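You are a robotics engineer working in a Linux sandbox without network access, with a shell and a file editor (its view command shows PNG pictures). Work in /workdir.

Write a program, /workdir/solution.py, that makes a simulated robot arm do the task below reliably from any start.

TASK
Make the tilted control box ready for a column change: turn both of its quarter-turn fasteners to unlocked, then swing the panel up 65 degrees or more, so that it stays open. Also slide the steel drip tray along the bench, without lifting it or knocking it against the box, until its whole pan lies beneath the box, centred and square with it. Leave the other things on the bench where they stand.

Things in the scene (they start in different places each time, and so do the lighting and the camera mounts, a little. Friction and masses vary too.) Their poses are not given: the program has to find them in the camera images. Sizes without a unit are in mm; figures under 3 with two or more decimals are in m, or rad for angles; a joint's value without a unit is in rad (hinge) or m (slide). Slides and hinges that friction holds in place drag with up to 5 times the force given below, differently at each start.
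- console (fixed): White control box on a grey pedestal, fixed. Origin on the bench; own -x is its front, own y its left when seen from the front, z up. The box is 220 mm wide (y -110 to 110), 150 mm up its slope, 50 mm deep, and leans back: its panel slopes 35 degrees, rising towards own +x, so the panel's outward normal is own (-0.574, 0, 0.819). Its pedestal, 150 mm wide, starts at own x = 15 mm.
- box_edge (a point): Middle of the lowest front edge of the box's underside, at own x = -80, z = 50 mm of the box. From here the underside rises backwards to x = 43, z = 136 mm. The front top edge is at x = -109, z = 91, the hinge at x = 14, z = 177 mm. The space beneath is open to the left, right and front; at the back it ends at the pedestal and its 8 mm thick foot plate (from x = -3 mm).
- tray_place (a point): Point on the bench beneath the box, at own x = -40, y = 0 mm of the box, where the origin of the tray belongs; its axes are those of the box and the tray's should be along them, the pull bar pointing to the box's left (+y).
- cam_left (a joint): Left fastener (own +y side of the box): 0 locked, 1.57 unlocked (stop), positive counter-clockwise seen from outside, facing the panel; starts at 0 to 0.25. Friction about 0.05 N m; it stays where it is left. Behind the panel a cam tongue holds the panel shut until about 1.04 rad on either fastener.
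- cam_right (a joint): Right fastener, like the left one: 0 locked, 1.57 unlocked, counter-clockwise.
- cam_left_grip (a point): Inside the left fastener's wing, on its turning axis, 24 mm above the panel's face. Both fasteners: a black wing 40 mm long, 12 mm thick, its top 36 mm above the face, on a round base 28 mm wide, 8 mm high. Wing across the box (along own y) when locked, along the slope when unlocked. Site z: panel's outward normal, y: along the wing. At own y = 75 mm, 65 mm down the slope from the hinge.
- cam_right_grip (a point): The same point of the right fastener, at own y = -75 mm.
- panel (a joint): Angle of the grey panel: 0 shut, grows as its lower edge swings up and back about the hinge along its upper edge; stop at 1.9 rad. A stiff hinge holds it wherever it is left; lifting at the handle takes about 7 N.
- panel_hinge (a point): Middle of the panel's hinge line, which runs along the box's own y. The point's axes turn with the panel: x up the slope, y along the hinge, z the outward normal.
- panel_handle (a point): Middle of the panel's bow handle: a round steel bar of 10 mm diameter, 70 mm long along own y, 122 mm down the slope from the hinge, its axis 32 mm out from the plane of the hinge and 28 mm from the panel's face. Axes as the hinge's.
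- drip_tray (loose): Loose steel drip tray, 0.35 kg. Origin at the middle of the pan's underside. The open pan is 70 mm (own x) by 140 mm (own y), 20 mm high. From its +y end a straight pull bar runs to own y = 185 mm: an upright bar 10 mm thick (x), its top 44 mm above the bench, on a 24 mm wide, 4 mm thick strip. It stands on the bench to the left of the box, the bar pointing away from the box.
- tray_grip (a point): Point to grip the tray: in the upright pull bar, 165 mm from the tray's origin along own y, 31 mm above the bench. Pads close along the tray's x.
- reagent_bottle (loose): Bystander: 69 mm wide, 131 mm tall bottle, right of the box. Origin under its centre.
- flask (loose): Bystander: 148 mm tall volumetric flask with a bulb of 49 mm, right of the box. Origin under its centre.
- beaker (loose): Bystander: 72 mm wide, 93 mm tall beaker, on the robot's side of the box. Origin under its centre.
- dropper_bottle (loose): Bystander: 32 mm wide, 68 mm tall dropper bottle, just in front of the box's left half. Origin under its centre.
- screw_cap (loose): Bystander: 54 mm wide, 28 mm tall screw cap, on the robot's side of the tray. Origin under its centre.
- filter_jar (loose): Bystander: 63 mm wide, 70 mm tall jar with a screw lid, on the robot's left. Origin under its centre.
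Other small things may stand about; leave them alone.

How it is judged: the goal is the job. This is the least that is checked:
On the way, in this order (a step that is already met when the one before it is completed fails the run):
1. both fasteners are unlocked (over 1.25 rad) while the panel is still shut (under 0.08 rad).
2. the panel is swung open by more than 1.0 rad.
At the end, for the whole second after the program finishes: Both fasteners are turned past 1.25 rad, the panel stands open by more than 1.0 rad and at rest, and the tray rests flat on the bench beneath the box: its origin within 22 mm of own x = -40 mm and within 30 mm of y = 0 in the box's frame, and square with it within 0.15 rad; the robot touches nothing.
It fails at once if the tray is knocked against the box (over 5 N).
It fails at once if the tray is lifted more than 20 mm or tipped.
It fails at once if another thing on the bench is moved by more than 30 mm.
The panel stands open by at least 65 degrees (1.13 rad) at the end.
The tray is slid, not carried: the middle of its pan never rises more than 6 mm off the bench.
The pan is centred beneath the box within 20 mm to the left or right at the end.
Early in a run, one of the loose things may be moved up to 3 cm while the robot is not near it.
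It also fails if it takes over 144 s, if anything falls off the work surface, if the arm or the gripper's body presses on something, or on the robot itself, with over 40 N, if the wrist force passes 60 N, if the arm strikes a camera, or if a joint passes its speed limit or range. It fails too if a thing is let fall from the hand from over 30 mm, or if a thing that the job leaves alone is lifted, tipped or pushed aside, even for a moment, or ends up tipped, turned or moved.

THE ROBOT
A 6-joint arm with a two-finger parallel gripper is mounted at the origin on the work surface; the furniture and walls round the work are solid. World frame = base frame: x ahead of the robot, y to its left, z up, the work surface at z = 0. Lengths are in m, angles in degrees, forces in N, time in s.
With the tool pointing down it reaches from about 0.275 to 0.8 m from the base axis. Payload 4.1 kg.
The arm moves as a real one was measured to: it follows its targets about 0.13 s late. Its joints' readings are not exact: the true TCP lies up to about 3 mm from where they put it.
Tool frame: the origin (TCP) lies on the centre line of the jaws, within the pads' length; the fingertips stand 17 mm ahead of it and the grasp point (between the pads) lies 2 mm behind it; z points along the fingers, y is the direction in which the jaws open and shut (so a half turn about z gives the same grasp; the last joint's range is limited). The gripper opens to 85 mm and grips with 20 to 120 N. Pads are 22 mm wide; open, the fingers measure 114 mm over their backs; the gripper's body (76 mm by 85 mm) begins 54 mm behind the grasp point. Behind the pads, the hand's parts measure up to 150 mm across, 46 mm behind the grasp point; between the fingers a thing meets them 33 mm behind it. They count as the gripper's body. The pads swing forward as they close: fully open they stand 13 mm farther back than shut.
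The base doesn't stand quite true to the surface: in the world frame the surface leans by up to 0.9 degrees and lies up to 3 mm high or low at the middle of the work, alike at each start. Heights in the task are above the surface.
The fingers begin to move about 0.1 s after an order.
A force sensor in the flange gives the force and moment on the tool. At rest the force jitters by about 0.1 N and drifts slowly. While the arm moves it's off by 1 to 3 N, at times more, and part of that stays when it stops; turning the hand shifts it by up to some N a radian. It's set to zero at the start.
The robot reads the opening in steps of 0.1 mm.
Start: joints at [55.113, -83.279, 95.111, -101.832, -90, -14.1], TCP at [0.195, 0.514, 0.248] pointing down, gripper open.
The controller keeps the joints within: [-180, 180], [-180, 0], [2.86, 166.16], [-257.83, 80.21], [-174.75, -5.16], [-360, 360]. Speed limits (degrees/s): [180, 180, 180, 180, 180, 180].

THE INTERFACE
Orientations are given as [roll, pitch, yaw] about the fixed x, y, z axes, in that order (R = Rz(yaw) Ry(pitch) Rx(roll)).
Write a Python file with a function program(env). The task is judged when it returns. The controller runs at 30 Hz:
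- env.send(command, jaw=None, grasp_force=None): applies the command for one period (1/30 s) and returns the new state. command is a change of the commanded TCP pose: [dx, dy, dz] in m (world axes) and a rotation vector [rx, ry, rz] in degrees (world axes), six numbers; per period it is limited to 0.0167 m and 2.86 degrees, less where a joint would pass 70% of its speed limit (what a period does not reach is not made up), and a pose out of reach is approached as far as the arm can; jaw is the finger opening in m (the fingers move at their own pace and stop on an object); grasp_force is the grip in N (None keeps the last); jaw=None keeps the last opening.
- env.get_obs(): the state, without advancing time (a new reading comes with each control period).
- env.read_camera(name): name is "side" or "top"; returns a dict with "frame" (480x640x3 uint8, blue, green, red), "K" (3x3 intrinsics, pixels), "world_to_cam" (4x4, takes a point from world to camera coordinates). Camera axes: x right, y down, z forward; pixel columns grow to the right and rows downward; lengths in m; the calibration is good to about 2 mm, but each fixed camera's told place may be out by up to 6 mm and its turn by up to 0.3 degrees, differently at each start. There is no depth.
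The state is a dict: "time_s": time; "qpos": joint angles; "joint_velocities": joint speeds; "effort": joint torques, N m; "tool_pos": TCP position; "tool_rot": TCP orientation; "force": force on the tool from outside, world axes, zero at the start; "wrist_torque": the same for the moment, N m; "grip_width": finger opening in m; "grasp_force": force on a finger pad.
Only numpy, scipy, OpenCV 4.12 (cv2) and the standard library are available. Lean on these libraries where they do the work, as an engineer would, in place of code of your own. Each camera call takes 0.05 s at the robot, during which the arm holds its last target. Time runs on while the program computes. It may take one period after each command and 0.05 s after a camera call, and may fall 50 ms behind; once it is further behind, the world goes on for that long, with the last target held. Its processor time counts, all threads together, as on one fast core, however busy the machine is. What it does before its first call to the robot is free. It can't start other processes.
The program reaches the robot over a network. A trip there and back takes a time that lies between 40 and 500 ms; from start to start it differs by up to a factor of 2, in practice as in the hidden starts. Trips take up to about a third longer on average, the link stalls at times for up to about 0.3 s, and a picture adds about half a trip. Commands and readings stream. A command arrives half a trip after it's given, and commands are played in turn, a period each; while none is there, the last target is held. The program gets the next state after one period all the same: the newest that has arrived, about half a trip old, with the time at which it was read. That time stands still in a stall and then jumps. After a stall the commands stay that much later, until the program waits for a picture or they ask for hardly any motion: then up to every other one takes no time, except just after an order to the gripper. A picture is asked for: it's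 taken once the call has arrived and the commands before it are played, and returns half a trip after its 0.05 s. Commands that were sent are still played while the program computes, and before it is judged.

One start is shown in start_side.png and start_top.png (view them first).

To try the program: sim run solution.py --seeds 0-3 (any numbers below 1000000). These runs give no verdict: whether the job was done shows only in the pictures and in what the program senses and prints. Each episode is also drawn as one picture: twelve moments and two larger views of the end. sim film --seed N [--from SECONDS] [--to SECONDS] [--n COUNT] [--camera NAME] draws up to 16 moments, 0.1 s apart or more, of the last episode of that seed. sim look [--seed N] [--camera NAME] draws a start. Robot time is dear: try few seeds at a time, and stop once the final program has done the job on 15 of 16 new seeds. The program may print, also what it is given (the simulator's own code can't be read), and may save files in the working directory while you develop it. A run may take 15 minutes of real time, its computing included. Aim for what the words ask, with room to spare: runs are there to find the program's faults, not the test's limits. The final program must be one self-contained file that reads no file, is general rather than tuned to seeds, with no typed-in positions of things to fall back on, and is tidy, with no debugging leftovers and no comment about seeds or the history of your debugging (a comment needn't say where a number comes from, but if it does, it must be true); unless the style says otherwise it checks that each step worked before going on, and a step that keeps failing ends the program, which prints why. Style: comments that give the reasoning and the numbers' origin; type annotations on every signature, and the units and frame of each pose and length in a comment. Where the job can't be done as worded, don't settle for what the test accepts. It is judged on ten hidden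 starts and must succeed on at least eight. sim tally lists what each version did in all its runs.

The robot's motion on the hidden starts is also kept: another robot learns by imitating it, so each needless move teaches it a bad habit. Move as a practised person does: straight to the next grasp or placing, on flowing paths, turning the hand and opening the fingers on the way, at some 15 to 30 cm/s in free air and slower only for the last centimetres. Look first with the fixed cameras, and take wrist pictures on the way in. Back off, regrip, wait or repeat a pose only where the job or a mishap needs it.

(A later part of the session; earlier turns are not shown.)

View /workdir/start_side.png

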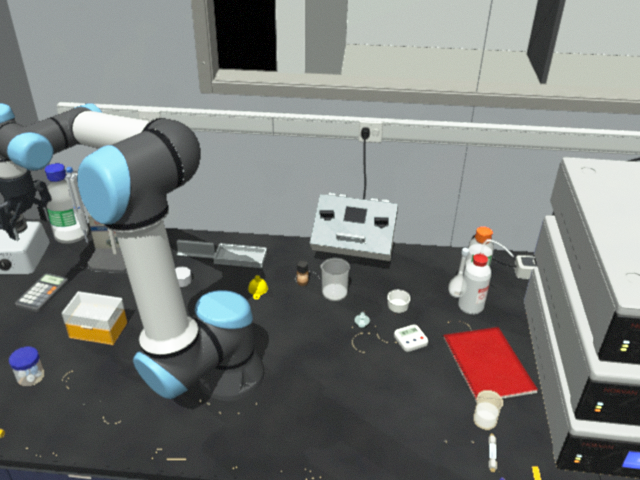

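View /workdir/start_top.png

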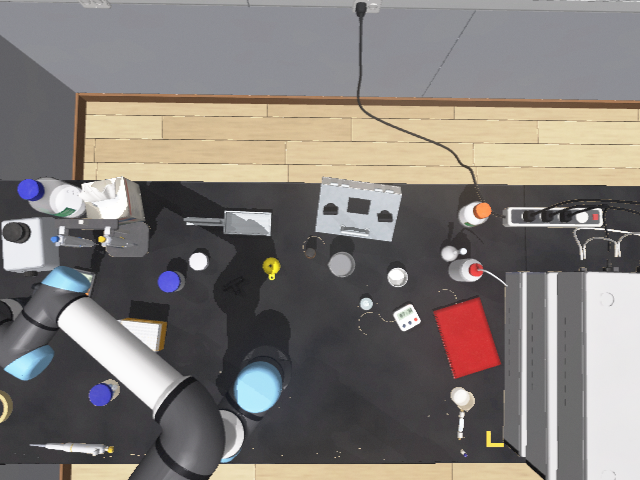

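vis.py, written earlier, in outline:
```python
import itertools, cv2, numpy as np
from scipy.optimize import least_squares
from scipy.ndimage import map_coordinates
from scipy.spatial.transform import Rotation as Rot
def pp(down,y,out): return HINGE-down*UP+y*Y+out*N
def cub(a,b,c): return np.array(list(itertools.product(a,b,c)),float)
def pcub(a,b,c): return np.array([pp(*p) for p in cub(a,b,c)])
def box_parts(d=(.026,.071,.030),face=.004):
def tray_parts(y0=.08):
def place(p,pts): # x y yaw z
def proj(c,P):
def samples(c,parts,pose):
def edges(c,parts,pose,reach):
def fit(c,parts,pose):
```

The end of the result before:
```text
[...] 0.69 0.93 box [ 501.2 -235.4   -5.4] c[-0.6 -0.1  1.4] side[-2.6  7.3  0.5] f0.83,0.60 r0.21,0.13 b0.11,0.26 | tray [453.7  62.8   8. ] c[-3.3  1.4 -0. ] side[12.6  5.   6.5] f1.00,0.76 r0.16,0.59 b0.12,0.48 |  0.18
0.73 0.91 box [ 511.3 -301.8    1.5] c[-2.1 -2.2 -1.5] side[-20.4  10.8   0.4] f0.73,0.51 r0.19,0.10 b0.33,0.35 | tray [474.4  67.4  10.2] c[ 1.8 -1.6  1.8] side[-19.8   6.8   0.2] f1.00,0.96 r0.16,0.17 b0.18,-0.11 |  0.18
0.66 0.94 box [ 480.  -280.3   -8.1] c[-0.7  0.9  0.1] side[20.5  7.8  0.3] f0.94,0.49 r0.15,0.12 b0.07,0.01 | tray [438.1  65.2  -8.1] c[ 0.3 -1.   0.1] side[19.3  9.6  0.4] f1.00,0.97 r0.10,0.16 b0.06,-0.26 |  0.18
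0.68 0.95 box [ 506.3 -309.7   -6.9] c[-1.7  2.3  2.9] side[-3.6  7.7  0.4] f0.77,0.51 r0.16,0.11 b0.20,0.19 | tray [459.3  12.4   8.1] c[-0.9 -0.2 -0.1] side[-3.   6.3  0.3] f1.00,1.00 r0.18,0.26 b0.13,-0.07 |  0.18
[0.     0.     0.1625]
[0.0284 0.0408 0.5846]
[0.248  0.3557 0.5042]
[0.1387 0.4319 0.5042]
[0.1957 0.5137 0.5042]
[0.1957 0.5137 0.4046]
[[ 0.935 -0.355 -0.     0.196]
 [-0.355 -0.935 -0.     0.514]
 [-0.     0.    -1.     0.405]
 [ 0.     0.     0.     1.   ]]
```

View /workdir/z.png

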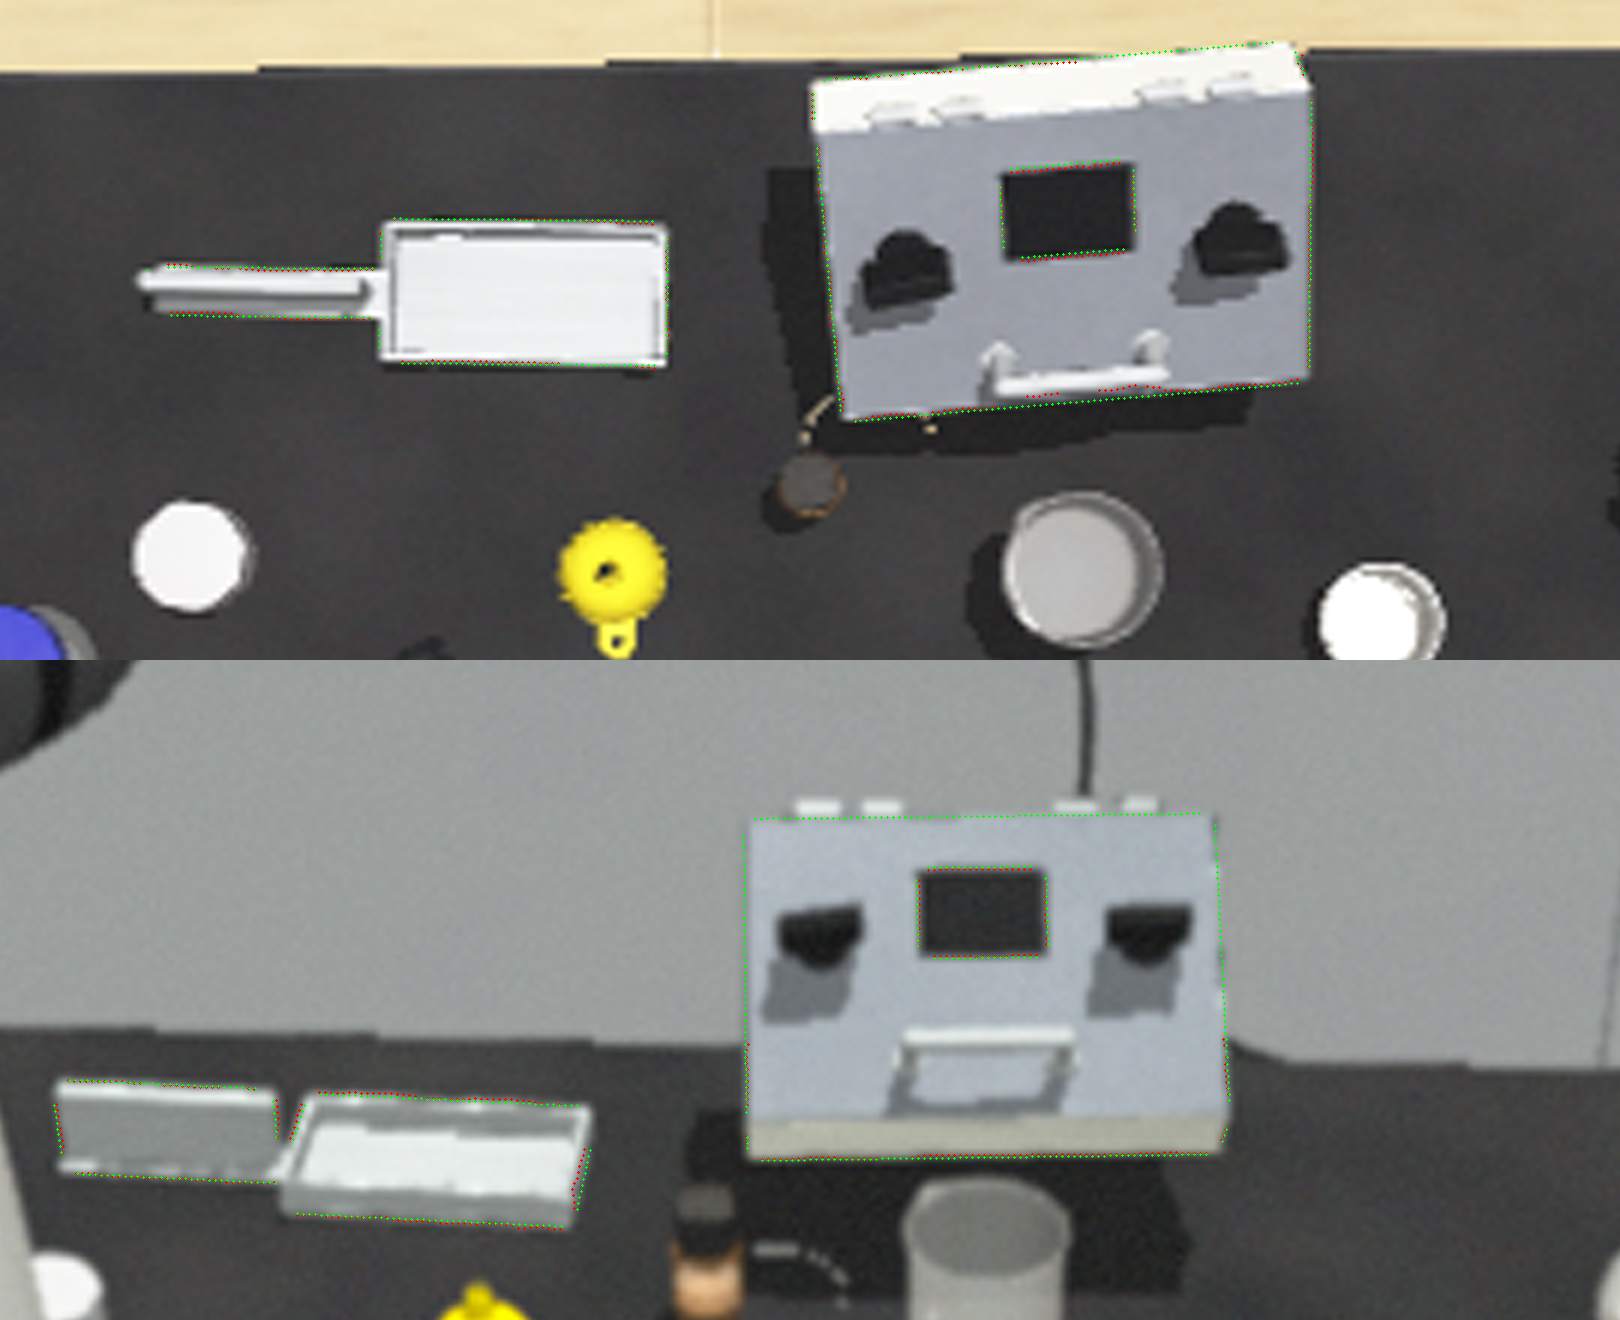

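```bash
cd /workdir; cat > caps.py <<'E'
from vis import *
import pickle,glob
np.set_printoptions(precision=1,suppress=True,linewidth=200)
D=[pickle.load(open(f,'rb')) for f in sorted(glob.glob('data/c*.pkl'))]
ims=[]
for d in D:
    row=[]
    for cam in('top','side'):
        c=d[cam]; u=proj(c,np.array([0,0,.22])).astype(int)
        im=c['frame'][u[1]-40:u[1]+40,u[0]-42:u[0]+42]
        row.append(cv2.resize(im,None,fx=3,fy=3,interpolation=cv2.INTER_CUBIC))
    ims.append(np.hstack(row))
cv2.imwrite('z.png',np.vstack([np.hstack(ims[i:i+3]) for i in range(0,12,3)]))
for d in D[:4]:
  for cam in('top','side'):
    c=d[cam]; u=proj(c,np.array([0,0,.22])).astype(int); print(c['frame'][u[1],u[0]],c['frame'][u[1],u[0]+40])
E
python3 caps.py
```

View /workdir/z.png

```text
[252 242 194] [60 59 61]
[250 237 172] [67 68 68]
[159 136 102] [63 61 62]
[149 125  85] [73 72 68]
[251 236 184] [34 33 32]
[250 231 158] [66 65 61]
[255 251 224] [64 62 63]
[250 234 164] [66 67 62]
```

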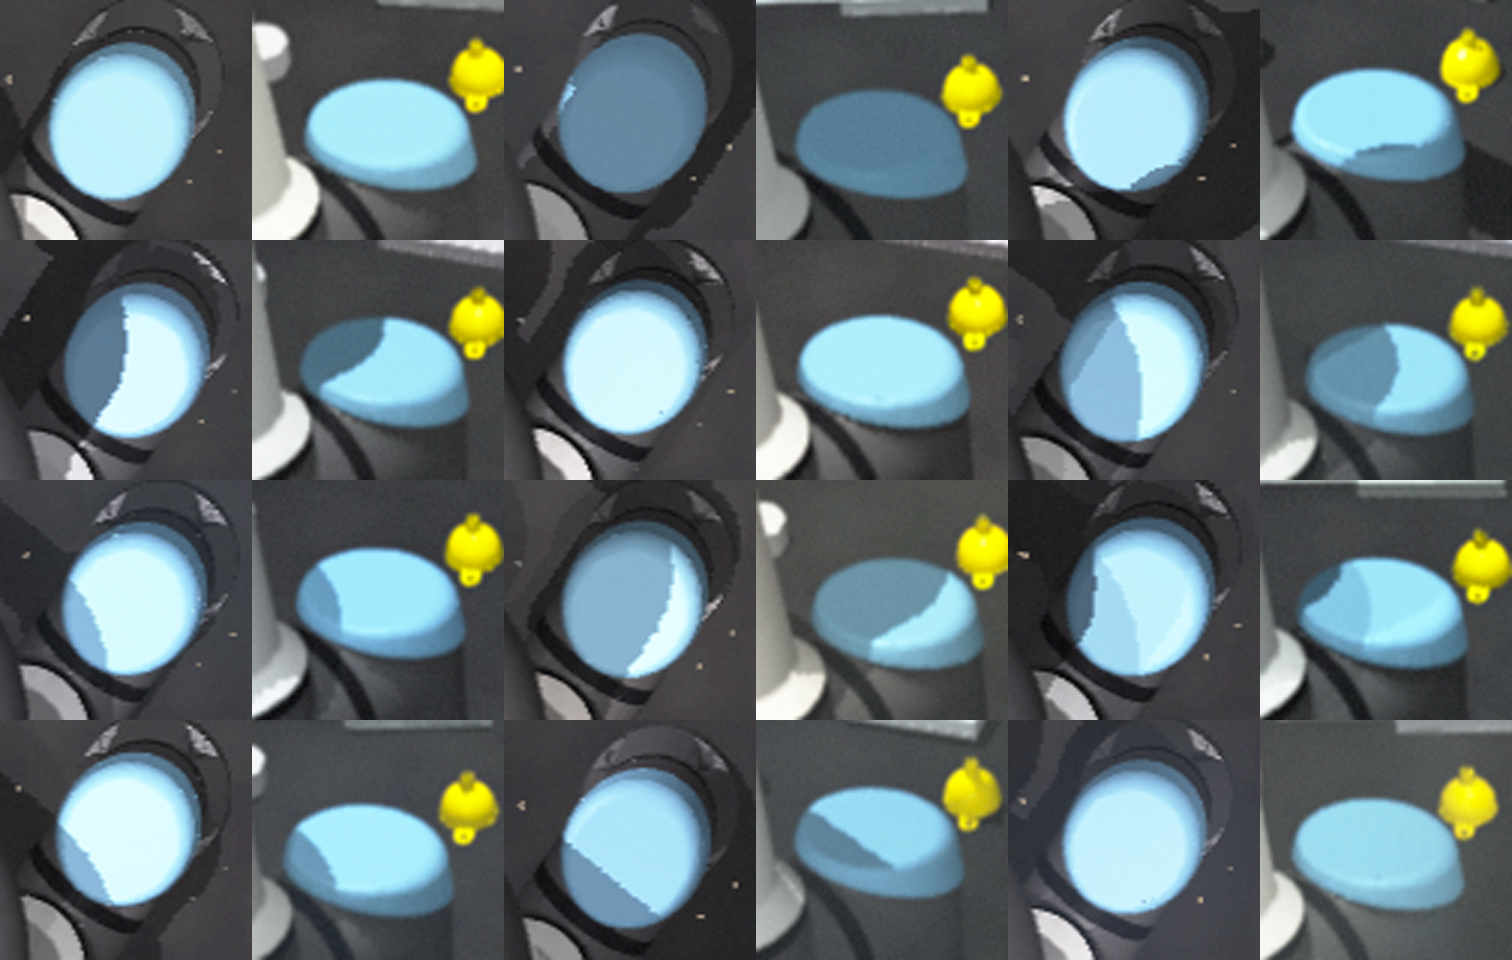

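```bash
cd /workdir; cat > caps.py <<'E'
from vis import *
import pickle,glob
np.set_printoptions(precision=1,suppress=True,linewidth=200)
D=[pickle.load(open(f,'rb')) for f in sorted(glob.glob('data/c*.pkl'))]
def cap(c,P):
    f=c['frame'].astype(np.float32); b=f[...,0]-f[...,2]
    u=proj(c,P).round().astype(int)
    m=(b>20).astype(np.uint8)
    n,l,st,ce=cv2.connectedComponentsWithStats(m)
    k=l[u[1],u[0]]
    return ce[k],st[k,4]
def back(c,u,z):
    T=np.linalg.inv(c['world_to_cam']); r=T[:3,:3]@np.linalg.solve(c['K'],[*u,1]); return T[:3,3]+r*(z-T[2,3])/r[2]
A=[];B=[];C=[]
for d in D:
    face=[(pcub((0,.15),(-.11,.11),(.004,)),1),box_parts()[1]]+[(pcub((.055,.075),(y-.018,y+.018),(.015,)),-1) for y in(-.075,.075)]
    vb,b=coarse(d['top'],face,.14); a=fit(d['top'],box_parts(),b)[0]; s=fit(d['side'],box_parts(),a)[0]
    P=np.array([0,0,.22]); ct,at=cap(d['top'],P); cs,as_=cap(d['side'],P)
    pt=back(d['top'],ct,.22)*1e3;ps=back(d['side'],cs,.22)*1e3
    print(pt[:2],ps[:2],at,as_,(s-a)[:2]*1e3,(ps-pt)[:2], ((s-a)*1e3-(ps-pt))[:2])
    A.append(np.r_[pt[:2],ps[:2]]);B.append((s-a)[:2]*1e3)
A=np.array(A);B=np.array(B);print(A.mean(0),A.std(0))
for k in (0,1):
    X=np.c_[A[:,k],A[:,2+k],np.ones(len(A))];w=np.linalg.lstsq(X,B[:,k])[0];print(w.round(2).tolist(),(X@w-B[:,k]).std())
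E
python3 caps.py
```

```text
[-0.2  5.3] [-12.3  -9.3] 2057 1753 [  0.2 -12.6] [-12.1 -14.5] [12.3  1.9]
[6.7 0.8] [-23.1  -3.2] 2085 1695 [-21.1   4.9] [-29.7  -3.9] [8.6 8.9]
[6.7 1.1] [-3.2  5.4] 1980 1784 [5.7 9. ] [-9.9  4.3] [15.6  4.7]
[ 2.4 -6.3] [-9.3 -7.3] 1995 1677 [3.7 2.8] [-11.7  -1. ] [15.4  3.8]
[ 3.  -0.5] [-8.8 -1.7] 1975 1768 [4.7 3.2] [-11.8  -1.2] [16.5  4.5]
[-0.4  1.8] [-17.4  -5.5] 2106 1701 [-3.1  0.4] [-16.9  -7.3] [13.9  7.7]
[ 2.3 -4.4] [-1.8 -0.9] 2000 1729 [11.5  3.2] [-4.1  3.5] [15.6 -0.3]
[ 1.3 -2.4] [-11.7 -13.2] 2019 1719 [ 0.8 -7.4] [-13.  -10.8] [13.8  3.4]
[ 4.3 -2.5] [-12.4   0.1] 2077 1720 [-2.6  7.3] [-16.7   2.7] [14.1  4.6]
[9.9 1.9] [-20.1   2.6] 1987 1769 [-20.4  10.8] [-30.    0.6] [ 9.6 10.2]
[-4.7 -2.3] [-1.9  1.9] 2125 1728 [20.5  7.8] [2.8 4.3] [17.7  3.5]
[3.3 1.2] [-13.5   4.3] 2009 1742 [-3.6  7.7] [-16.8   3.2] [13.2  4.6]
[  2.9  -0.5 -11.3  -2.2] [3.7 3.  6.5 5.5]
[-1.18, 1.3, 17.77] 1.033071832143494
[-0.67, 1.09, 5.15] 2.5283831152280603
```

```bash
cd /workdir; python3 - <<'E'
from vis import *
import pickle
ims=[]
for k in (0,7):
  d=pickle.load(open(f'data/c{k:03d}.pkl','rb'));row=[]
  for cam in('top','side'):
    im=cv2.resize(d[cam]['frame'],None,fx=4,fy=4,interpolation=cv2.INTER_CUBIC)
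    for x in(.3,.4,.5):
      for y in(.3,.4,.5):
        us=(proj(d[cam],np.array([[x,y,z] for z in(0,.1,.2,.3)]))*4).astype(int)
        if x==.4:
          cv2.polylines(im,[us],False,(0,255,0),1)
          for u in us: cv2.circle(im,tuple(u),3,(0,255,0),-1)
        cv2.circle(im,tuple(us[0]),4,(0,0,255),-1)
    row.append(im[130*4:320*4,:240*4])
  ims.append(np.hstack(row))
cv2.imwrite('z.png',np.vstack(ims))
E
```

View /workdir/z.png

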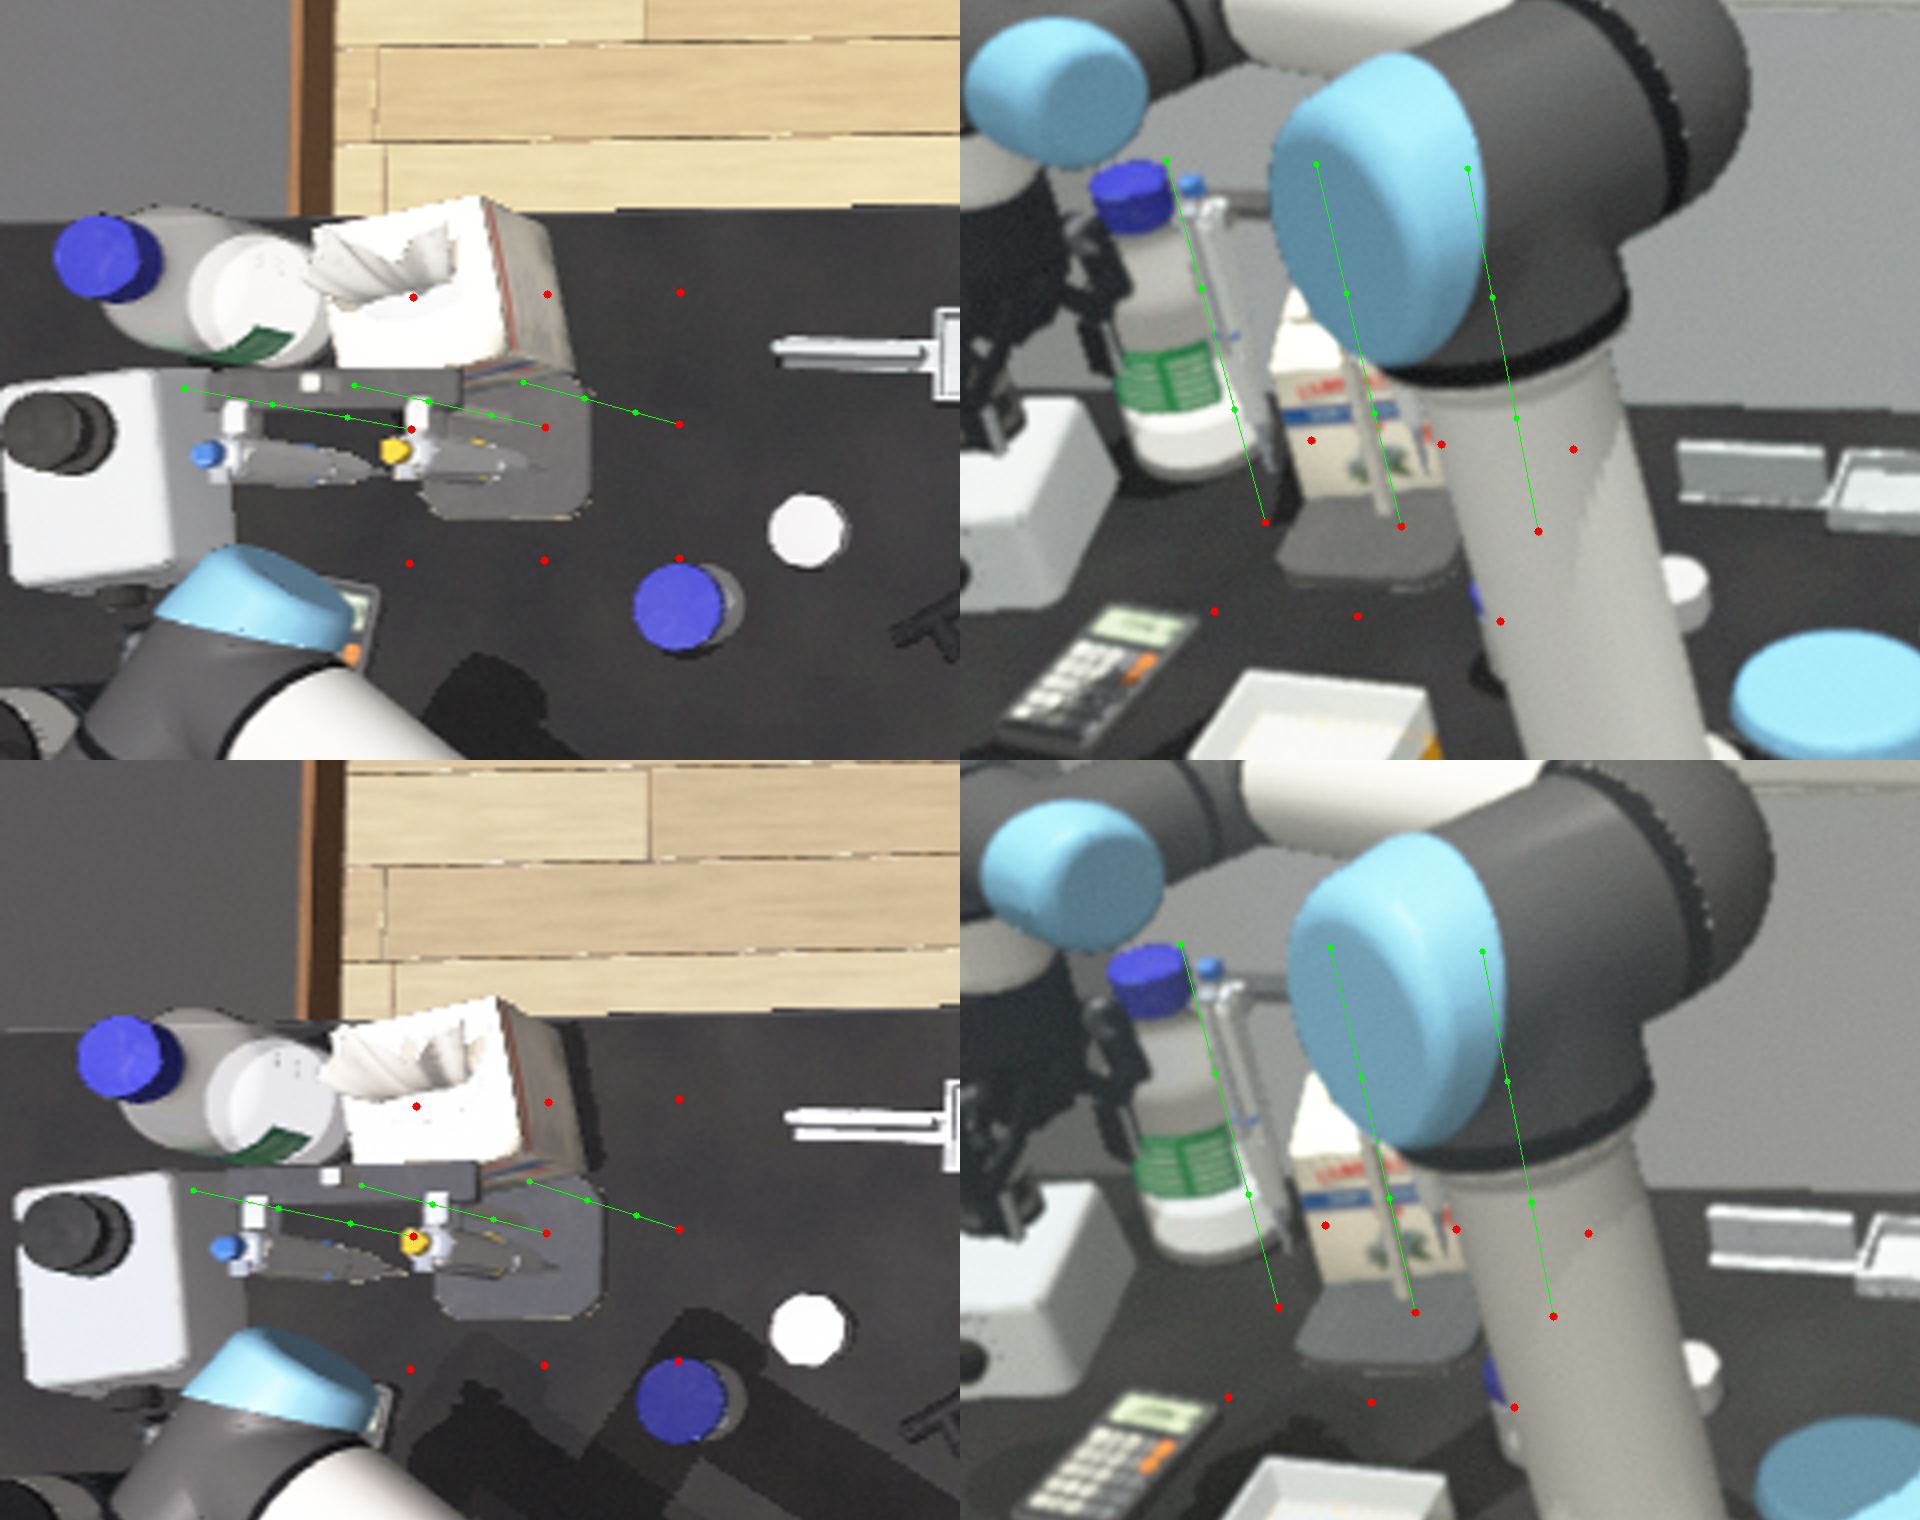

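```bash
cd /workdir; cat > solution.py <<'E'
"""Make the control box ready for a column change: tray under it, fasteners, panel.

The tray goes first. It lies on the hand's way to the box, and a panel that is already open
would stand where the forearm has to pass while the tray slides in.

Lengths are in m, angles in rad, forces in N. Frames:
  world  the robot's base.
  box    origin on the bench, -x its front, y its left, z up.
  panel  origin in the middle of the hinge, x up the slope, y along the hinge, z outward.
  tray   origin under the middle of the pan, y along the pull bar, z up.
A pose is a 4x4 matrix that takes points from its own frame to the frame named beside it.
"""
import itertools
from dataclasses import dataclass
from typing import Any, Callable, Optional, Sequence

import cv2
import numpy as np
from scipy.ndimage import gaussian_filter1d, map_coordinates
from scipy.optimize import least_squares
from scipy.spatial.transform import Rotation

Array = np.ndarray
Part = tuple[Array, int]  # corners of a convex part (m, own frame); +1 if bright, -1 if dark


class StepFailed(Exception):
    """A step did not work; the text says why."""


def pose(x: float = 0, y: float = 0, z: float = 0,
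         roll: float = 0, pitch: float = 0, yaw: float = 0) -> Array:
    """Pose from a place (m) and turns about the fixed x, y, z axes (rad) of its parent frame."""
    matrix = np.eye(4)
    matrix[:3, :3] = Rotation.from_euler("xyz", [roll, pitch, yaw]).as_matrix()
    matrix[:3, 3] = x, y, z
    return matrix


def apply(frame: Array, points: Array) -> Array:
    """Take points (m, last axis xyz) from a pose's own frame to its parent frame."""
    return points @ frame[:3, :3].T + frame[:3, 3]


def heading(frame: Array) -> float:
    """Turn of a pose's x axis about its parent's z axis (rad)."""
    return float(np.arctan2(frame[1, 0], frame[0, 0]))


def cuboid(xs: Sequence[float], ys: Sequence[float], zs: Sequence[float]) -> Array:
    """Corners of an axis-parallel block from its limits (m, any frame)."""
    return np.array(list(itertools.product(xs, ys, zs)), float)


# ---------------------------------------------------------------------------------- the things

PANEL = pose(x=0.014, z=0.177, pitch=-np.radians(35))  # shut panel, in the box frame
FACE = 0.004  # m, panel z of the face: the handle is 32 mm from the hinge plane, 28 from the face
FASTENER_X = -0.065  # m, panel frame
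FASTENER_Y = {"left": 0.075, "right": -0.075}  # m, panel frame
HANDLE_X = -0.122  # m, panel frame
WING_THICKNESS = 0.012  # m
BAR_THICKNESS = 0.010  # m, both the panel's handle and the tray's pull bar

# Models for the cameras (m; box frame, tray frame). The size of the panel's dark display and
# the near end of the upright pull bar were read off camera pictures; the rest is the task's.
DISPLAY = (apply(PANEL, cuboid((-0.071, -0.026), (-0.03, 0.03), (FACE,))), -1)
BOX_OUTLINE = [(apply(PANEL, cuboid((-0.15, 0), (-0.11, 0.11), (-0.05, FACE))), 1), DISPLAY]
BOX_PATTERN = [(apply(PANEL, cuboid((-0.15, 0), (-0.11, 0.11), (FACE,))), 1), DISPLAY] + [
    (apply(PANEL, cuboid((-0.075, -0.055), (y - 0.018, y + 0.018), (0.015,))), -1)
    for y in FASTENER_Y.values()]
TRAY_OUTLINE = [(cuboid((-0.035, 0.035), (-0.07, 0.07), (0, 0.02)), 1),
                (cuboid((-0.012, 0.012), (0.07, 0.185), (0, 0.004)), 1),
                (cuboid((-0.005, 0.005), (0.08, 0.185), (0, 0.044)), 1)]

# Middle of the blue cap on the robot's own shoulder (m, world): on the base axis, at the
# height where the two cameras' rays through it meet, averaged over many pictures.
SHOULDER_CAP = np.array([0.0, 0.0, 0.21])


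# -------------------------------------------------------------------------------------- seeing

@dataclass
class View:
    """A picture with its calibration."""
    grey: Array
    intrinsics: Array  # px
    world_to_cam: Array  # pose of the world in the camera frame

    def project(self, points: Array) -> Array:
        """Pixels (column, row) of points (m, world)."""
        rays = apply(self.world_to_cam, points) @ self.intrinsics.T
        return rays[..., :2] / rays[..., 2:]


def view_of(picture: dict[str, Array], world_to_cam: Array) -> View:
    """A camera reading as a View, with the given pose of the world in the camera frame."""
    grey = cv2.cvtColor(picture["frame"], cv2.COLOR_BGR2GRAY).astype(np.float32)
    return View(grey, picture["K"], world_to_cam)


def aimed_view(picture: dict[str, Array]) -> View:
    """Turn the told camera pose so that the robot's shoulder cap appears where it is seen.

    The told pose can be out by over 10 mm at the bench, as much as the wings are thick. Most
    of that is one shift of the whole picture, which a single known point takes out.
    """
    view = view_of(picture, picture["world_to_cam"])
    colours = picture["frame"].astype(np.int16)
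    blue = (colours[..., 0] - colours[..., 2] > 20).astype(np.uint8)  # holds in shadow too
    _, labels, _, centres = cv2.connectedComponentsWithStats(blue)
    expected = view.project(SHOULDER_CAP)
    label = labels[round(expected[1]), round(expected[0])]
    if label == 0 or np.linalg.norm(centres[label] - expected) > 10:  # px, twice the worst error
        raise StepFailed("the robot's shoulder cap is not where the camera should see it")
    seen, told = (np.linalg.solve(view.intrinsics, [*pixel, 1])
                  for pixel in (centres[label], expected))
    turn = np.eye(4)
    turn[:3, :3] = Rotation.align_vectors([seen], [told])[0].as_matrix()
    view.world_to_cam = turn @ view.world_to_cam
    return view


def search(view: View, parts: list[Part], height: float, name: str) -> Array:
    """Rough world pose of a thing, by matching its plan, at a height (m), to the top view."""
    cell = 0.004  # m, a little over a pixel
    xs, ys = np.arange(0.15, 0.85, cell), np.arange(-0.65, 0.65, cell)  # m, world: the reach
    grid = np.stack(np.broadcast_arrays(xs[:, None], ys[None], height), axis=-1)
    plan = cv2.remap(view.grey, view.project(grid).astype(np.float32), None, cv2.INTER_LINEAR)
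    plan = np.clip(plan, 70, 130)  # keeps only dark or bright, whatever the lighting
    best_score, best = -1.0, np.eye(4)
    for yaw in np.radians(np.arange(-28, 29, 4)):
        shapes = [apply(pose(yaw=yaw), corners)[:, :2] / cell for corners, _ in parts]
        low, high = np.vstack(shapes).min(0) - 4, np.vstack(shapes).max(0) + 4  # a dark rim
        template = np.zeros(np.ceil(high - low).astype(int), np.float32)
        for shape, (_, shade) in zip(shapes, parts):
            hull = cv2.convexHull(np.round(shape - low)[:, ::-1].astype(np.int32))
            cv2.fillConvexPoly(template, hull, float(shade > 0))
        _, score, _, (column, row) = cv2.minMaxLoc(
            cv2.matchTemplate(plan, template, cv2.TM_CCOEFF_NORMED))
        if score > best_score:
            best_score = score
            best = pose(xs[row] - low[0] * cell, ys[column] - low[1] * cell, yaw=yaw)
    if best_score < 0.5:
        raise StepFailed(f"the {name} is not to be seen (best match {best_score:.2f})")
    return best


def outline(view: View, parts: list[Part], frame: Array) -> tuple[Array, Array]:
    """Points (m, own frame) a pixel apart on the outline of a thing at a world pose, and the
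    unit image directions that lead from bright to dark across it."""
    pixels = [view.project(apply(frame, corners)).astype(np.float32) for corners, _ in parts]
    hulls = [cv2.convexHull(part, returnPoints=False)[:, 0] for part in pixels]
    points, directions = [], []
    for k, (corners, shade) in enumerate(parts):
        others = [pixels[m][hulls[m]] for m in range(len(parts))
                  if m != k and shade > 0 and parts[m][1] > 0]
        for i, j in zip(hulls[k], np.roll(hulls[k], -1)):
            side = pixels[k][j] - pixels[k][i]
            length = np.linalg.norm(side)
            for share in np.arange(2, length - 2) / length:  # corners are blurred: leave 2 px
                outward = np.array([side[1], -side[0]]) / length
                beyond = (pixels[k][i] + share * side + outward).tolist()
                if all(cv2.pointPolygonTest(other, beyond, True) < -1 for other in others):
                    points.append(corners[i] + share * (corners[j] - corners[i]))
                    directions.append(shade * outward)
    return np.array(points), np.array(directions)


def find_edges(view: View, pixels: Array, directions: Array, reach: float) -> tuple[Array, Array]:
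    """Offset (px) along each direction to the bright-to-dark edge within reach (px) of each
    pixel, and whether there is one."""
    steps = np.arange(-reach - 1.5, reach + 1.6, 0.25)
    probes = pixels[:, None] + steps[None, :, None] * directions[:, None]
    profile = map_coordinates(view.grey, [probes[..., 1], probes[..., 0]], order=1)
    drop, offsets = profile[:, :-8] - profile[:, 8:], steps[4:-4]  # over 2 px, the blur's width
    dark_drop = np.where(profile[:, 8:] < 115, drop, 0)  # bench and display are darker than 115
    peak, strength = dark_drop.argmax(1), dark_drop.max(1)
    weights = np.clip(drop - 0.6 * strength[:, None], 0, None)
    weights *= np.abs(offsets - offsets[peak, None]) < 1.3
    found = (strength > 35) & (peak > 1) & (peak < len(offsets) - 2)
    return weights @ offsets / (weights.sum(1) + 1e-9), found


def refine(view: View, parts: list[Part], frame: Array, name: str) -> Array:
    """World pose of a thing on the bench, by fitting its outline to edges near a rough pose."""
    for reach in (5, 3, 2):  # px
        points, directions = outline(view, parts, frame)
        pixels = view.project(apply(frame, points))
        offsets, found = find_edges(view, pixels, directions, reach)
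        if found.mean() < 0.3:  # the arm or a bright background may hide much of an outline
            raise StepFailed(f"too little of the {name}'s outline is to be seen")
        edges = pixels + offsets[:, None] * directions

        def misfit(guess: Array) -> Array:
            """Distances (px) to the edges, for world x, y (m), yaw and the blur's swell (px)."""
            moved = view.project(apply(pose(guess[0], guess[1], yaw=guess[2]), points))
            return (((moved - edges) * directions).sum(1) - guess[3])[found]

        fit = least_squares(misfit, [*frame[:2, 3], heading(frame), 0], loss="cauchy",
                            f_scale=reach / 4, x_scale=[0.003, 0.003, 0.03, 1])
        frame = pose(fit.x[0], fit.x[1], yaw=fit.x[2])
    if np.median(np.abs(fit.fun)) > 0.5:  # px; a true fit leaves about 0.2
        raise StepFailed(f"the {name}'s outline does not fit the picture")
    return frame


def locate_tray(top: View) -> Array:
    """World pose of the tray."""
    return refine(top, TRAY_OUTLINE, search(top, TRAY_OUTLINE, 0.015, "tray"), "tray")


def locate_box(top: View, side: View) -> Array:
    """World pose of the box. The side camera looks along x, so it only helps with y."""
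    box = refine(top, BOX_OUTLINE, search(top, BOX_PATTERN, 0.14, "box"), "box")
    box[1, 3] = (box[1, 3] + refine(side, BOX_OUTLINE, box, "box")[1, 3]) / 2
    return box


# -------------------------------------------------------------------------------------- moving

PERIOD = 1 / 30  # s
FREE_SPEED = 0.28  # m/s
NEAR_SPEED = 0.09  # m/s, over the last centimetres before a grasp
TURN_SPEED = np.radians(78)  # rad/s, under the controller's 2.86 degrees a period
ACCELERATION = 0.7  # m/s^2
FORCE_LIMIT = 45.0  # N; the run is lost at 60

# The hand pointing along a frame's -z with its jaws along that frame's x; of the two such
# grasps, this is the one the hand starts nearest to.
HAND = pose(roll=np.pi, yaw=np.pi / 2)


def rounded(corners: Sequence[Array], radius: float) -> Array:
    """Closely spaced world poses along straight lines through the given world poses, with each
    corner cut from at most `radius` (m) before it to as far after it."""
    start = Rotation.from_matrix(corners[0][:3, :3])
    knots = np.array([[*c[:3, 3], *(Rotation.from_matrix(c[:3, :3]) * start.inv()).as_rotvec()]
                      for c in corners])
    lengths = np.linalg.norm(np.diff(knots[:, :3], axis=0), axis=1) + 1e-9
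    share = np.linspace(0, 1, 40)[:, None]
    pieces, here = [], knots[0]
    for k in range(1, len(knots) - 1):
        before = min(radius / lengths[k - 1], 0.8 if k == 1 else 0.5)
        after = min(radius / lengths[k], 0.8 if k == len(knots) - 2 else 0.5)
        enter = knots[k] + before * (knots[k - 1] - knots[k])
        leave = knots[k] + after * (knots[k + 1] - knots[k])
        pieces.append(here + share * (enter - here))
        pieces.append((1 - share) ** 2 * enter + 2 * share * (1 - share) * knots[k]
                      + share ** 2 * leave)
        here = leave
    pieces.append(here + share * (knots[-1] - here))
    dense = np.vstack(pieces)
    path = np.tile(np.eye(4), (len(dense), 1, 1))
    path[:, :3, 3] = dense[:, :3]
    path[:, :3, :3] = (Rotation.from_rotvec(dense[:, 3:]) * start).as_matrix()
    return path


def timed(path: Array, speed: float, end_speed: float, turn_speed: float) -> Array:
    """One world pose a period along closely spaced world poses, from rest to rest, at up to
    `speed` (m/s) and `turn_speed` (rad/s), and `end_speed` (m/s) over the last 25 mm."""
    turns = Rotation.from_matrix(path[:, :3, :3])
    knots = np.hstack([path[:, :3, 3], (turns * turns[0].inv()).as_rotvec()])
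    moves = np.linalg.norm(np.diff(knots[:, :3], axis=0), axis=1)
    swings = (turns[1:] * turns[:-1].inv()).magnitude() * speed / turn_speed  # as m of travel
    progress = np.concatenate([[0], np.cumsum(np.maximum(moves, swings) + 1e-9)])
    total = progress[-1]
    at = np.linspace(0, total, 300)
    limit = np.minimum(speed, np.sqrt(2 * ACCELERATION * np.minimum(at, total - at)))
    limit = np.minimum(limit, np.sqrt(
        end_speed ** 2 + 2 * ACCELERATION * np.clip(total - 0.025 - at, 0, None)))
    times = np.concatenate([[0], np.cumsum(2 * np.diff(at) / (limit[1:] + limit[:-1]))])
    ticks = np.interp(np.arange(-2, times[-1] / PERIOD + 3) * PERIOD, times, at)
    samples = np.column_stack([np.interp(ticks, progress, column) for column in knots.T])
    samples = gaussian_filter1d(samples, 1.0, axis=0, mode="nearest", radius=2)  # eases the jerk
    poses = np.tile(np.eye(4), (len(samples), 1, 1))
    poses[:, :3, 3] = samples[:, :3]
    poses[:, :3, :3] = (Rotation.from_rotvec(samples[:, 3:]) * turns[0]).as_matrix()
    return poses[1:]


class Arm:
    """The robot, commanded in absolute poses."""

    def __init__(self, env: Any) -> None:
        self.env = env
        self.state = env.get_obs()
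        self.target = self.measured()  # commanded TCP pose, world

    def measured(self) -> Array:
        """World pose of the TCP in the newest state."""
        return pose(*self.state["tool_pos"], *np.radians(self.state["tool_rot"]))

    def step(self, target: Array, jaw: Optional[float] = None,
             grip: Optional[float] = None) -> None:
        """Command a TCP pose (world) for one period, with a jaw opening (m) and a grip (N)."""
        shift = target[:3, 3] - self.target[:3, 3]
        turn = Rotation.from_matrix(target[:3, :3] @ self.target[:3, :3].T)
        self.state = self.env.send([*shift, *turn.as_rotvec(degrees=True)], jaw, grip)
        self.target = target
        force = np.linalg.norm(self.state["force"])
        if force > FORCE_LIMIT:
            raise StepFailed(f"the hand met {force:.0f} N")

    def travel(self, corners: Sequence[Array], radius: float, end_speed: float = NEAR_SPEED,
               jaw: Optional[float] = None) -> None:
        """Move in free air by way of TCP poses (world), rounding corners by `radius` (m)."""
        path = rounded([self.target, *corners], radius)
        for target in timed(path, FREE_SPEED, end_speed, TURN_SPEED):
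            self.step(target, jaw)
            jaw = None

    def hold(self, seconds: float, jaw: Optional[float] = None, grip: Optional[float] = None) -> None:
        for _ in range(round(seconds / PERIOD)):
            self.step(self.target, jaw, grip)
            jaw = grip = None


def program(env: Any) -> None:
    arm = Arm(env)
    top = aimed_view(env.read_camera("top"))
    side = aimed_view(env.read_camera("side"))
    box, tray = locate_box(top, side), locate_tray(top)
    print("box", box[:2, 3], heading(box), "tray", tray[:2, 3], heading(tray))
    G = pose(y=0.168, z=0.033) @ HAND
    hover = pose(z=0.06) @ tray @ G
    via = arm.target.copy(); via[1, 3] = hover[1, 3]+.03
    arm.travel([via, pose(z=0.08) @ hover, hover], 0.15, FREE_SPEED, jaw=0.04)
    tray = locate_tray(view_of(env.read_camera("top"), top.world_to_cam))
    print("tray", tray[:2, 3], heading(tray))
    env.mark("tray down")
    arm.travel([pose(z=.035) @ tray @ G, tray @ G], 0.02)
    env.mark("tray close")
    arm.hold(1.3, 0.0, 40)
    env.read_camera("top")
    s = np.linalg.inv(box) @ tray
    x0, y0, a0 = s[0, 3], s[1, 3], heading(s)
    ys = np.linspace(y0, 0, 200)
    w = np.clip((y0 - ys) / max(y0 - .19, .03), 0, 1); w = w * w * (3 - 2 * w)
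    path = np.array([box @ pose(x0 + k * (-.048 - x0), y, yaw=a0 * (1 - k)) @ G for y, k in zip(ys, w)])
    env.mark("slide")
    for t in timed(path, .12, .08, .5): arm.step(t)
    arm.hold(.6)
    env.mark("release")
    arm.hold(.5, .036)
    P = box @ PANEL
    first = True
    for name, y in FASTENER_Y.items():
        F = lambda a, out=0: P @ pose(FASTENER_X, y, FACE + .034 + out, yaw=a) @ HAND
        env.mark("to " + name)
        if first:
            up = F(.12, .06).copy(); up[:3, 3] = arm.target[:3, 3]; up[2, 3] = F(.12, .06)[2, 3]
            arm.travel([up, F(.12, .06), F(.12)], .05)
        else:
            arm.travel([arm.target @ pose(z=-.045), F(.12, .045), F(.12)], .025)
        first = False
        env.mark("close")
        arm.hold(1.3, 0.0, 20)
        if name == 'left':
            env.mark("probe")
            c = arm.target
            for d in (.0005, .001, .0015, .001, .0005, 0, -.0005, -.001, -.0015, -.001,-.0005, 0):
                arm.step(c @ pose(y=d)); arm.hold(.25)
        env.mark("turn")
        arm.hold(.1, None, 40)
        for t in timed(np.array([F(a) for a in np.linspace(.12, np.pi / 2, 50)]), .2, .2, .6): arm.step(t)
        arm.hold(.8)
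        env.mark("release")
        arm.hold(.5, .036)
    H = lambda a, out=0: P @ pose(pitch=a) @ pose(HANDLE_X, 0, FACE + .031 + out) @ HAND
    env.mark("to handle")
    arm.travel([arm.target @ pose(z=-.045), H(0, .048), H(0)], .025)
    env.mark("close")
    arm.hold(1.3, 0.0, 60)
    env.mark("swing")
    for t in timed(np.array([H(a) for a in np.linspace(0, np.radians(76), 80)]), .1, .1, .5): arm.step(t)
    arm.hold(.8)
    env.mark("release")
    arm.hold(.5, .036)
    arm.travel([arm.target @ pose(z=-.05)], .02, FREE_SPEED)
    arm.hold(.5)
    env.read_camera("top"); env.read_camera("side")
E
cat > wrap.py <<'E'

import pickle as _pk, os as _os, time as _t, traceback as _tb
_prog=program
class _Env:
    def __init__(s,e): s.e=e; s.log=[]; s.pics=[]; s.marks=[]
    def get_obs(s): return s.e.get_obs()
    def mark(s,m): s.marks.append((len(s.log),m))
    def send(s,c,jaw=None,grasp_force=None):
        o=s.e.send(c,jaw,grasp_force); s.log.append((np.array(c),jaw,grasp_force,o)); return o
    def read_camera(s,n):
        p=s.e.read_camera(n); s.pics.append((len(s.log),n,p)); return p
def program(env):
    e=_Env(env)
    try: _prog(e)
    except Exception: print(_tb.format_exc())
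    n=f"logs/{int(_t.time()*1000)%10**9:09d}.pkl"; print(n)
    _pk.dump((e.log,e.pics,e.marks),open(n,'wb'))
E
mkdir -p logs; cat solution.py wrap.py > dev.py; sim run dev.py --seeds 0; python3 -c "import matplotlib" 
```

```text
seed 0: ran (42.84 s)
  peaks (forces smoothed over 0.04 s; joint_speed as a share of its limit): {'wrist_N': 40.66, 'joint_speed': 0.43}
  printed:
    box [ 0.49792686 -0.30485454] -0.14819338203851998 tray [0.46897698 0.06338567] 0.09714162636974666
    tray [0.46912478 0.06295392] 0.09280480239099455
    logs/222002037.pkl
seed 0 drawn, picture: /workdir/pics/film_13_0.png
1 run
Traceback (most recent call last):
  File "<string>", line 1, in <module>
    import matplotlib
ModuleNotFoundError: No module named 'matplotlib'
```

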